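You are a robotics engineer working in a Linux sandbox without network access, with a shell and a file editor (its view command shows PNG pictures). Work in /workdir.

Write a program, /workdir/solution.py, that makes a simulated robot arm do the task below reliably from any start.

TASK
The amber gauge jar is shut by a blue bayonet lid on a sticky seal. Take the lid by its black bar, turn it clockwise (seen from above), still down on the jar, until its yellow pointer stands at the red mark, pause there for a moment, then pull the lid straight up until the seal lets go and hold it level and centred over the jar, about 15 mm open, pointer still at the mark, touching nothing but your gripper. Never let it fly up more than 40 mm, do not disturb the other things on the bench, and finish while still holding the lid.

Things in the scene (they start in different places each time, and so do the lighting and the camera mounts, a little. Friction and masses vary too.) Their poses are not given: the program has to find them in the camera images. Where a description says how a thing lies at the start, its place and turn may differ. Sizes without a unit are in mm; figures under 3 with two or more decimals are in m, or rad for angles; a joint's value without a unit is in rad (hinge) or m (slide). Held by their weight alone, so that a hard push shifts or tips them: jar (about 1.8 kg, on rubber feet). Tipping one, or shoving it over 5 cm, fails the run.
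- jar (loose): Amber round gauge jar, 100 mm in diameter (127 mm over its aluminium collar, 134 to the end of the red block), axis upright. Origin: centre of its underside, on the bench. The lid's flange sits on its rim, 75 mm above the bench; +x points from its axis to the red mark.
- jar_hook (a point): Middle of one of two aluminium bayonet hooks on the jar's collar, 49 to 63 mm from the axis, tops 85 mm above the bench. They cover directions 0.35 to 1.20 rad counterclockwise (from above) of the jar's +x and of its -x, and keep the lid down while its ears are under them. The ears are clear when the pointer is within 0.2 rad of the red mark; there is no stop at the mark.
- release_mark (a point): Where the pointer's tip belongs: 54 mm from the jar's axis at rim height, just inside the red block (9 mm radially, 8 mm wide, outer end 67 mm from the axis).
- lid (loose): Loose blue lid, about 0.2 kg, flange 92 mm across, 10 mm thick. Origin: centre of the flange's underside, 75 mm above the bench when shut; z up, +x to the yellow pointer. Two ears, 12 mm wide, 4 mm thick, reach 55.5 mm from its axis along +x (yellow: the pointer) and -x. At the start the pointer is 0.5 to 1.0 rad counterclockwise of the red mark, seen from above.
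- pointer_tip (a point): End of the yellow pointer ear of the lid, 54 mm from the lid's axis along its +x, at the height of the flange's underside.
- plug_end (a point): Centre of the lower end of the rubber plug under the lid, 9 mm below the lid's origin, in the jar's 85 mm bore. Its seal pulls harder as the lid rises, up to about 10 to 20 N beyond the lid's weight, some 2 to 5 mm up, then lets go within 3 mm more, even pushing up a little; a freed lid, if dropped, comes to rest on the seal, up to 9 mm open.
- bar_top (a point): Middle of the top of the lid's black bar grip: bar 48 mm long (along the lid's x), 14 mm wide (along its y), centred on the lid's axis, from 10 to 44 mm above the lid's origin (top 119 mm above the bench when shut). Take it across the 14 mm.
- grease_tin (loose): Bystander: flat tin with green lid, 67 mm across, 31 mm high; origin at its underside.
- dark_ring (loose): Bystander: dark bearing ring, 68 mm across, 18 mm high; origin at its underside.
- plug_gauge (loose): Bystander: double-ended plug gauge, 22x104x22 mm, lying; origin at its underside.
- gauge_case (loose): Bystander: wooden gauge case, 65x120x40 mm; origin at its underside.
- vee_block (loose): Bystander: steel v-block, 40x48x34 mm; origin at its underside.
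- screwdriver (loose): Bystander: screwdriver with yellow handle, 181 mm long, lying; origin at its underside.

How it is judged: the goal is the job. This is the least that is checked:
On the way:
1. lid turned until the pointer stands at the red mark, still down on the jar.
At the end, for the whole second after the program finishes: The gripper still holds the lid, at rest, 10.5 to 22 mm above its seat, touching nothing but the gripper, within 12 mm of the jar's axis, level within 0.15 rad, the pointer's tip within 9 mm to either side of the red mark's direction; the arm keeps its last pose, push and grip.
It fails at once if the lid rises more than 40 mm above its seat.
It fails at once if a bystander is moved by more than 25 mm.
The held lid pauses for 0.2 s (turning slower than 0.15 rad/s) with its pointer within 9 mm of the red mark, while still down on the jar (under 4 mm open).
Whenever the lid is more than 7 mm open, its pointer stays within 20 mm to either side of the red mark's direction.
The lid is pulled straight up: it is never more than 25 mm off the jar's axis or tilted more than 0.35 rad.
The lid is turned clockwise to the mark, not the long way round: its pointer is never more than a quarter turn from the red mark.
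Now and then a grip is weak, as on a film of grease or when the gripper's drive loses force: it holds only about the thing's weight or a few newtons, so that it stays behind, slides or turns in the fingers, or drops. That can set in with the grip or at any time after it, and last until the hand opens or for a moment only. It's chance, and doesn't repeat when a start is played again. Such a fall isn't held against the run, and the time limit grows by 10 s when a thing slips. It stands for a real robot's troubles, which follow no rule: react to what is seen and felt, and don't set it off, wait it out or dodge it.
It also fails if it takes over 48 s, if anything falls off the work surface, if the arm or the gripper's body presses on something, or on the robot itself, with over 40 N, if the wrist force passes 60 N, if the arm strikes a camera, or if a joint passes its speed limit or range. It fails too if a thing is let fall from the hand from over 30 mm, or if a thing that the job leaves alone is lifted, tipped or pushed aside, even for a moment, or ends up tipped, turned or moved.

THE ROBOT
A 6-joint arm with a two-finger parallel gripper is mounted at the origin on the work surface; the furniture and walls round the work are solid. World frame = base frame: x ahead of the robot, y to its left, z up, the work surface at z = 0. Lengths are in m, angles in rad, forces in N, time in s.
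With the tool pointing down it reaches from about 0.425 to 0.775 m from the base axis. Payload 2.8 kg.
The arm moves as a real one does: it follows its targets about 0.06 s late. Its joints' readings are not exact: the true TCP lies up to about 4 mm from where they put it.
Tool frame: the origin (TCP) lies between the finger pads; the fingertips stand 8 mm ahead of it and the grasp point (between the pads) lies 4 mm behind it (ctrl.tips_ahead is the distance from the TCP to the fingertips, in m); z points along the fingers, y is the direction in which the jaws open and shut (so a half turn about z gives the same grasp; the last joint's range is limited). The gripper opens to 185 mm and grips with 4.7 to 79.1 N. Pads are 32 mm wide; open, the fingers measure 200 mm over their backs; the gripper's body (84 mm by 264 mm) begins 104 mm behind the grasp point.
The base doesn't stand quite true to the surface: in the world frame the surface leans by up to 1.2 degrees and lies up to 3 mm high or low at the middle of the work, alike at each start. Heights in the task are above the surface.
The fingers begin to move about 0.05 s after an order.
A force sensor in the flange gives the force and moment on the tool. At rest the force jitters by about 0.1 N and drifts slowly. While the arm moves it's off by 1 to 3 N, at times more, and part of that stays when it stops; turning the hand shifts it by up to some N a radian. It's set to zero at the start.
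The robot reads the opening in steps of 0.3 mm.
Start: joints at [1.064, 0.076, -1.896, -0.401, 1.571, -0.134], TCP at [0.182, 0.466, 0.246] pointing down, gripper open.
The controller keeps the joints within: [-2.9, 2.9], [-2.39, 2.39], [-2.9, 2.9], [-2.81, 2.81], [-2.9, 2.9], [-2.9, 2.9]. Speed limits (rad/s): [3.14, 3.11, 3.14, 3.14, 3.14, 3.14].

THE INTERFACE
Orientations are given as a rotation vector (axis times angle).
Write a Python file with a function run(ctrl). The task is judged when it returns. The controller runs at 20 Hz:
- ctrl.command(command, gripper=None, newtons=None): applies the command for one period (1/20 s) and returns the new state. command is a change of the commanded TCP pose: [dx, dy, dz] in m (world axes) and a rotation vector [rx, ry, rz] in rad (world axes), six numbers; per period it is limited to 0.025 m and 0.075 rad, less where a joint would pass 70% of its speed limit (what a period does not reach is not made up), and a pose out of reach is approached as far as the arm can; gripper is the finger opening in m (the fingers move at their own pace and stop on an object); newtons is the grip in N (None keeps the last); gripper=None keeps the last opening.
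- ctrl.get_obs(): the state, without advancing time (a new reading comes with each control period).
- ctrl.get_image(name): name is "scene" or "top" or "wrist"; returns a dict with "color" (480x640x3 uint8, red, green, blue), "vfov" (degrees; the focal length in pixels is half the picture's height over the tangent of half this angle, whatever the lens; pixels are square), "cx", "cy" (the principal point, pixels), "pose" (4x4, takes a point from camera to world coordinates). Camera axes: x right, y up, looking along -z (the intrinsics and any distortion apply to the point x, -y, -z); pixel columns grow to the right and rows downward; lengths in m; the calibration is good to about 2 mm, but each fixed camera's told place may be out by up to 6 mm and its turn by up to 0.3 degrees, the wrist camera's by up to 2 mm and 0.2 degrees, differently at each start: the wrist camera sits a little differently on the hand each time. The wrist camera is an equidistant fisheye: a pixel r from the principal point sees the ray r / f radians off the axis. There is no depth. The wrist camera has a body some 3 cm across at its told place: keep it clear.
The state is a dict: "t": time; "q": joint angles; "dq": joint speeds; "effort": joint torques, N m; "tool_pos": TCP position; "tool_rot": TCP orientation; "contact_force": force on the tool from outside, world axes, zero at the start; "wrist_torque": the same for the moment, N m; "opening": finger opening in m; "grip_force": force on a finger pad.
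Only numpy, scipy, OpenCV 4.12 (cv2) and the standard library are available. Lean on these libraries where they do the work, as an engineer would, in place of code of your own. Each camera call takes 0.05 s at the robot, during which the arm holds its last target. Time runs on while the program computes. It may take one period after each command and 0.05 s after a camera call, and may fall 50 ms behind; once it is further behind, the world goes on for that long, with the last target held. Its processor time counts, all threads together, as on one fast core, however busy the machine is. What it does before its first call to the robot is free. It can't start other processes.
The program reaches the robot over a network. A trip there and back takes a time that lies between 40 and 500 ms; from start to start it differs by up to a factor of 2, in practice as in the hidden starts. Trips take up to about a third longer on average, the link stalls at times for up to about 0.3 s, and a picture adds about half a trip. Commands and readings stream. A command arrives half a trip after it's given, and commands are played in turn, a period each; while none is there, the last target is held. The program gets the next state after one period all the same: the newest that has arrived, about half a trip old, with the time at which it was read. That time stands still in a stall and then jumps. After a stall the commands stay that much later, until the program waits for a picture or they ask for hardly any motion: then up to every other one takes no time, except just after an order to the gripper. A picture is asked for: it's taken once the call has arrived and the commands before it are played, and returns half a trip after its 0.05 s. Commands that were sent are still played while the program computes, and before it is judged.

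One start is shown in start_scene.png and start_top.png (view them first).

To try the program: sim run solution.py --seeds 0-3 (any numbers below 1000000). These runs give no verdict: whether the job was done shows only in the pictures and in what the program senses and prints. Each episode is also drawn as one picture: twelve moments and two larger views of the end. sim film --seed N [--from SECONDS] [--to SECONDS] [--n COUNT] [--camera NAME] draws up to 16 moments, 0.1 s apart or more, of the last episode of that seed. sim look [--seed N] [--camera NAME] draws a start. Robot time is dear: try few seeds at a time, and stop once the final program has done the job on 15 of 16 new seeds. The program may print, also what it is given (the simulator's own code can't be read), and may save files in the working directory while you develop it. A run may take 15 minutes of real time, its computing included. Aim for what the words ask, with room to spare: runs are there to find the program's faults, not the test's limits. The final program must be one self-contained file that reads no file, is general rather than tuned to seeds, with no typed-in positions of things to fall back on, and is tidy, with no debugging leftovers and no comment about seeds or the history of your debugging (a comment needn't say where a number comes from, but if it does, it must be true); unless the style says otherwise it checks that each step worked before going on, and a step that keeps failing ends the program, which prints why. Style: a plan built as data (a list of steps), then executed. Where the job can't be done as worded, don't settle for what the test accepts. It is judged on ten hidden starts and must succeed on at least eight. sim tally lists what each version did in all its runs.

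View /workdir/start_scene.png

View /workdir/start_top.png

```bash
cd /workdir; ls -la; sim --help; sim run --help; sim look --help; sim film --help; nproc; python3 -V
```

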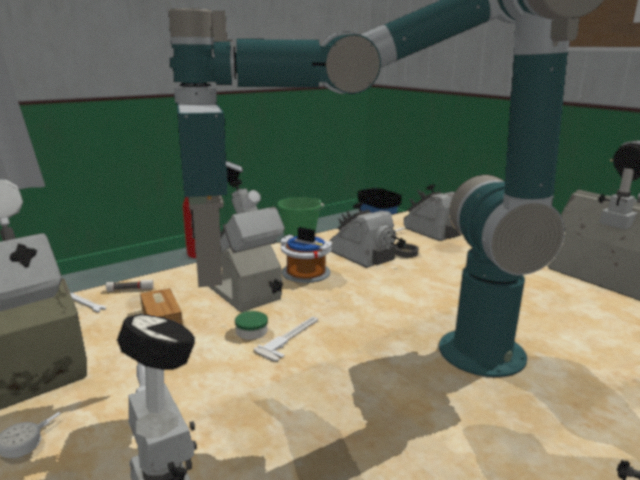

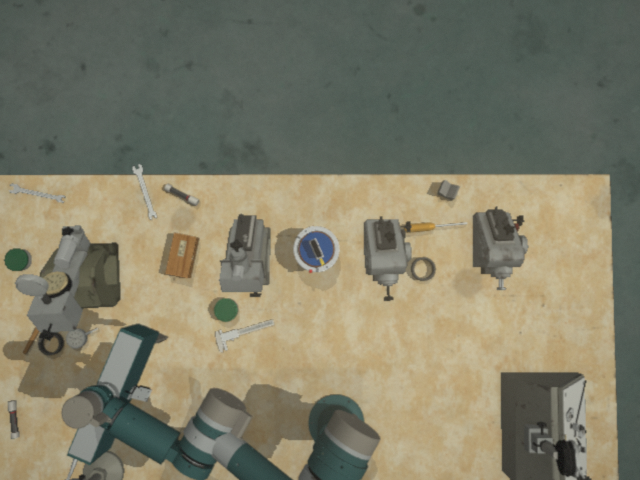

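```text
total 844
drwxr-xr-x  3 agent agent   4096 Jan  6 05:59 .
drwxr-xr-x 23 root  root    4096 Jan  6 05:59 ..
drwxr-xr-x  2 agent agent   4096 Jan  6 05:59 pics
-rw-r--r--  1 agent agent 455002 Jan  1  1970 start_scene.png
-rw-r--r--  1 agent agent 391341 Jan  1  1970 start_top.png
usage: sim [-h] {run,look,film,tally} ...

positional arguments:
  {run,look,film,tally}

options:
  -h, --help            show this help message and exit
usage: sim run [-h] [--seeds SEEDS] [--film] program

positional arguments:
  program

options:
  -h, --help     show this help message and exit
  --seeds SEEDS
  --film
usage: sim look [-h] [--seed SEED] [--camera CAMERA]

options:
  -h, --help       show this help message and exit
  --seed SEED
  --camera CAMERA
usage: sim film [-h] [--seed SEED] [--from START] [--to STOP] [--n N]
                [--camera CAMERA]

options:
  -h, --help       show this help message and exit
  --seed SEED
  --from START
  --to STOP
  --n N
  --camera CAMERA
4
Python 3.13.15
```

```bash
cd /workdir; for s in 0 1 2 3 4 5; do sim look --seed $s --camera top; done; sim look --seed 1 --camera wrist; sim look --seed 1 --camera scene; ls pics
```

```text
picture: /workdir/pics/look_1.png
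picture: /workdir/pics/look_2.png
picture: /workdir/pics/look_3.png
picture: /workdir/pics/look_4.png
picture: /workdir/pics/look_5.png
picture: /workdir/pics/look_6.png
picture: /workdir/pics/look_7.png
picture: /workdir/pics/look_8.png
look_1.png
look_2.png
look_3.png
look_4.png
look_5.png
look_6.png
look_7.png
look_8.png
```

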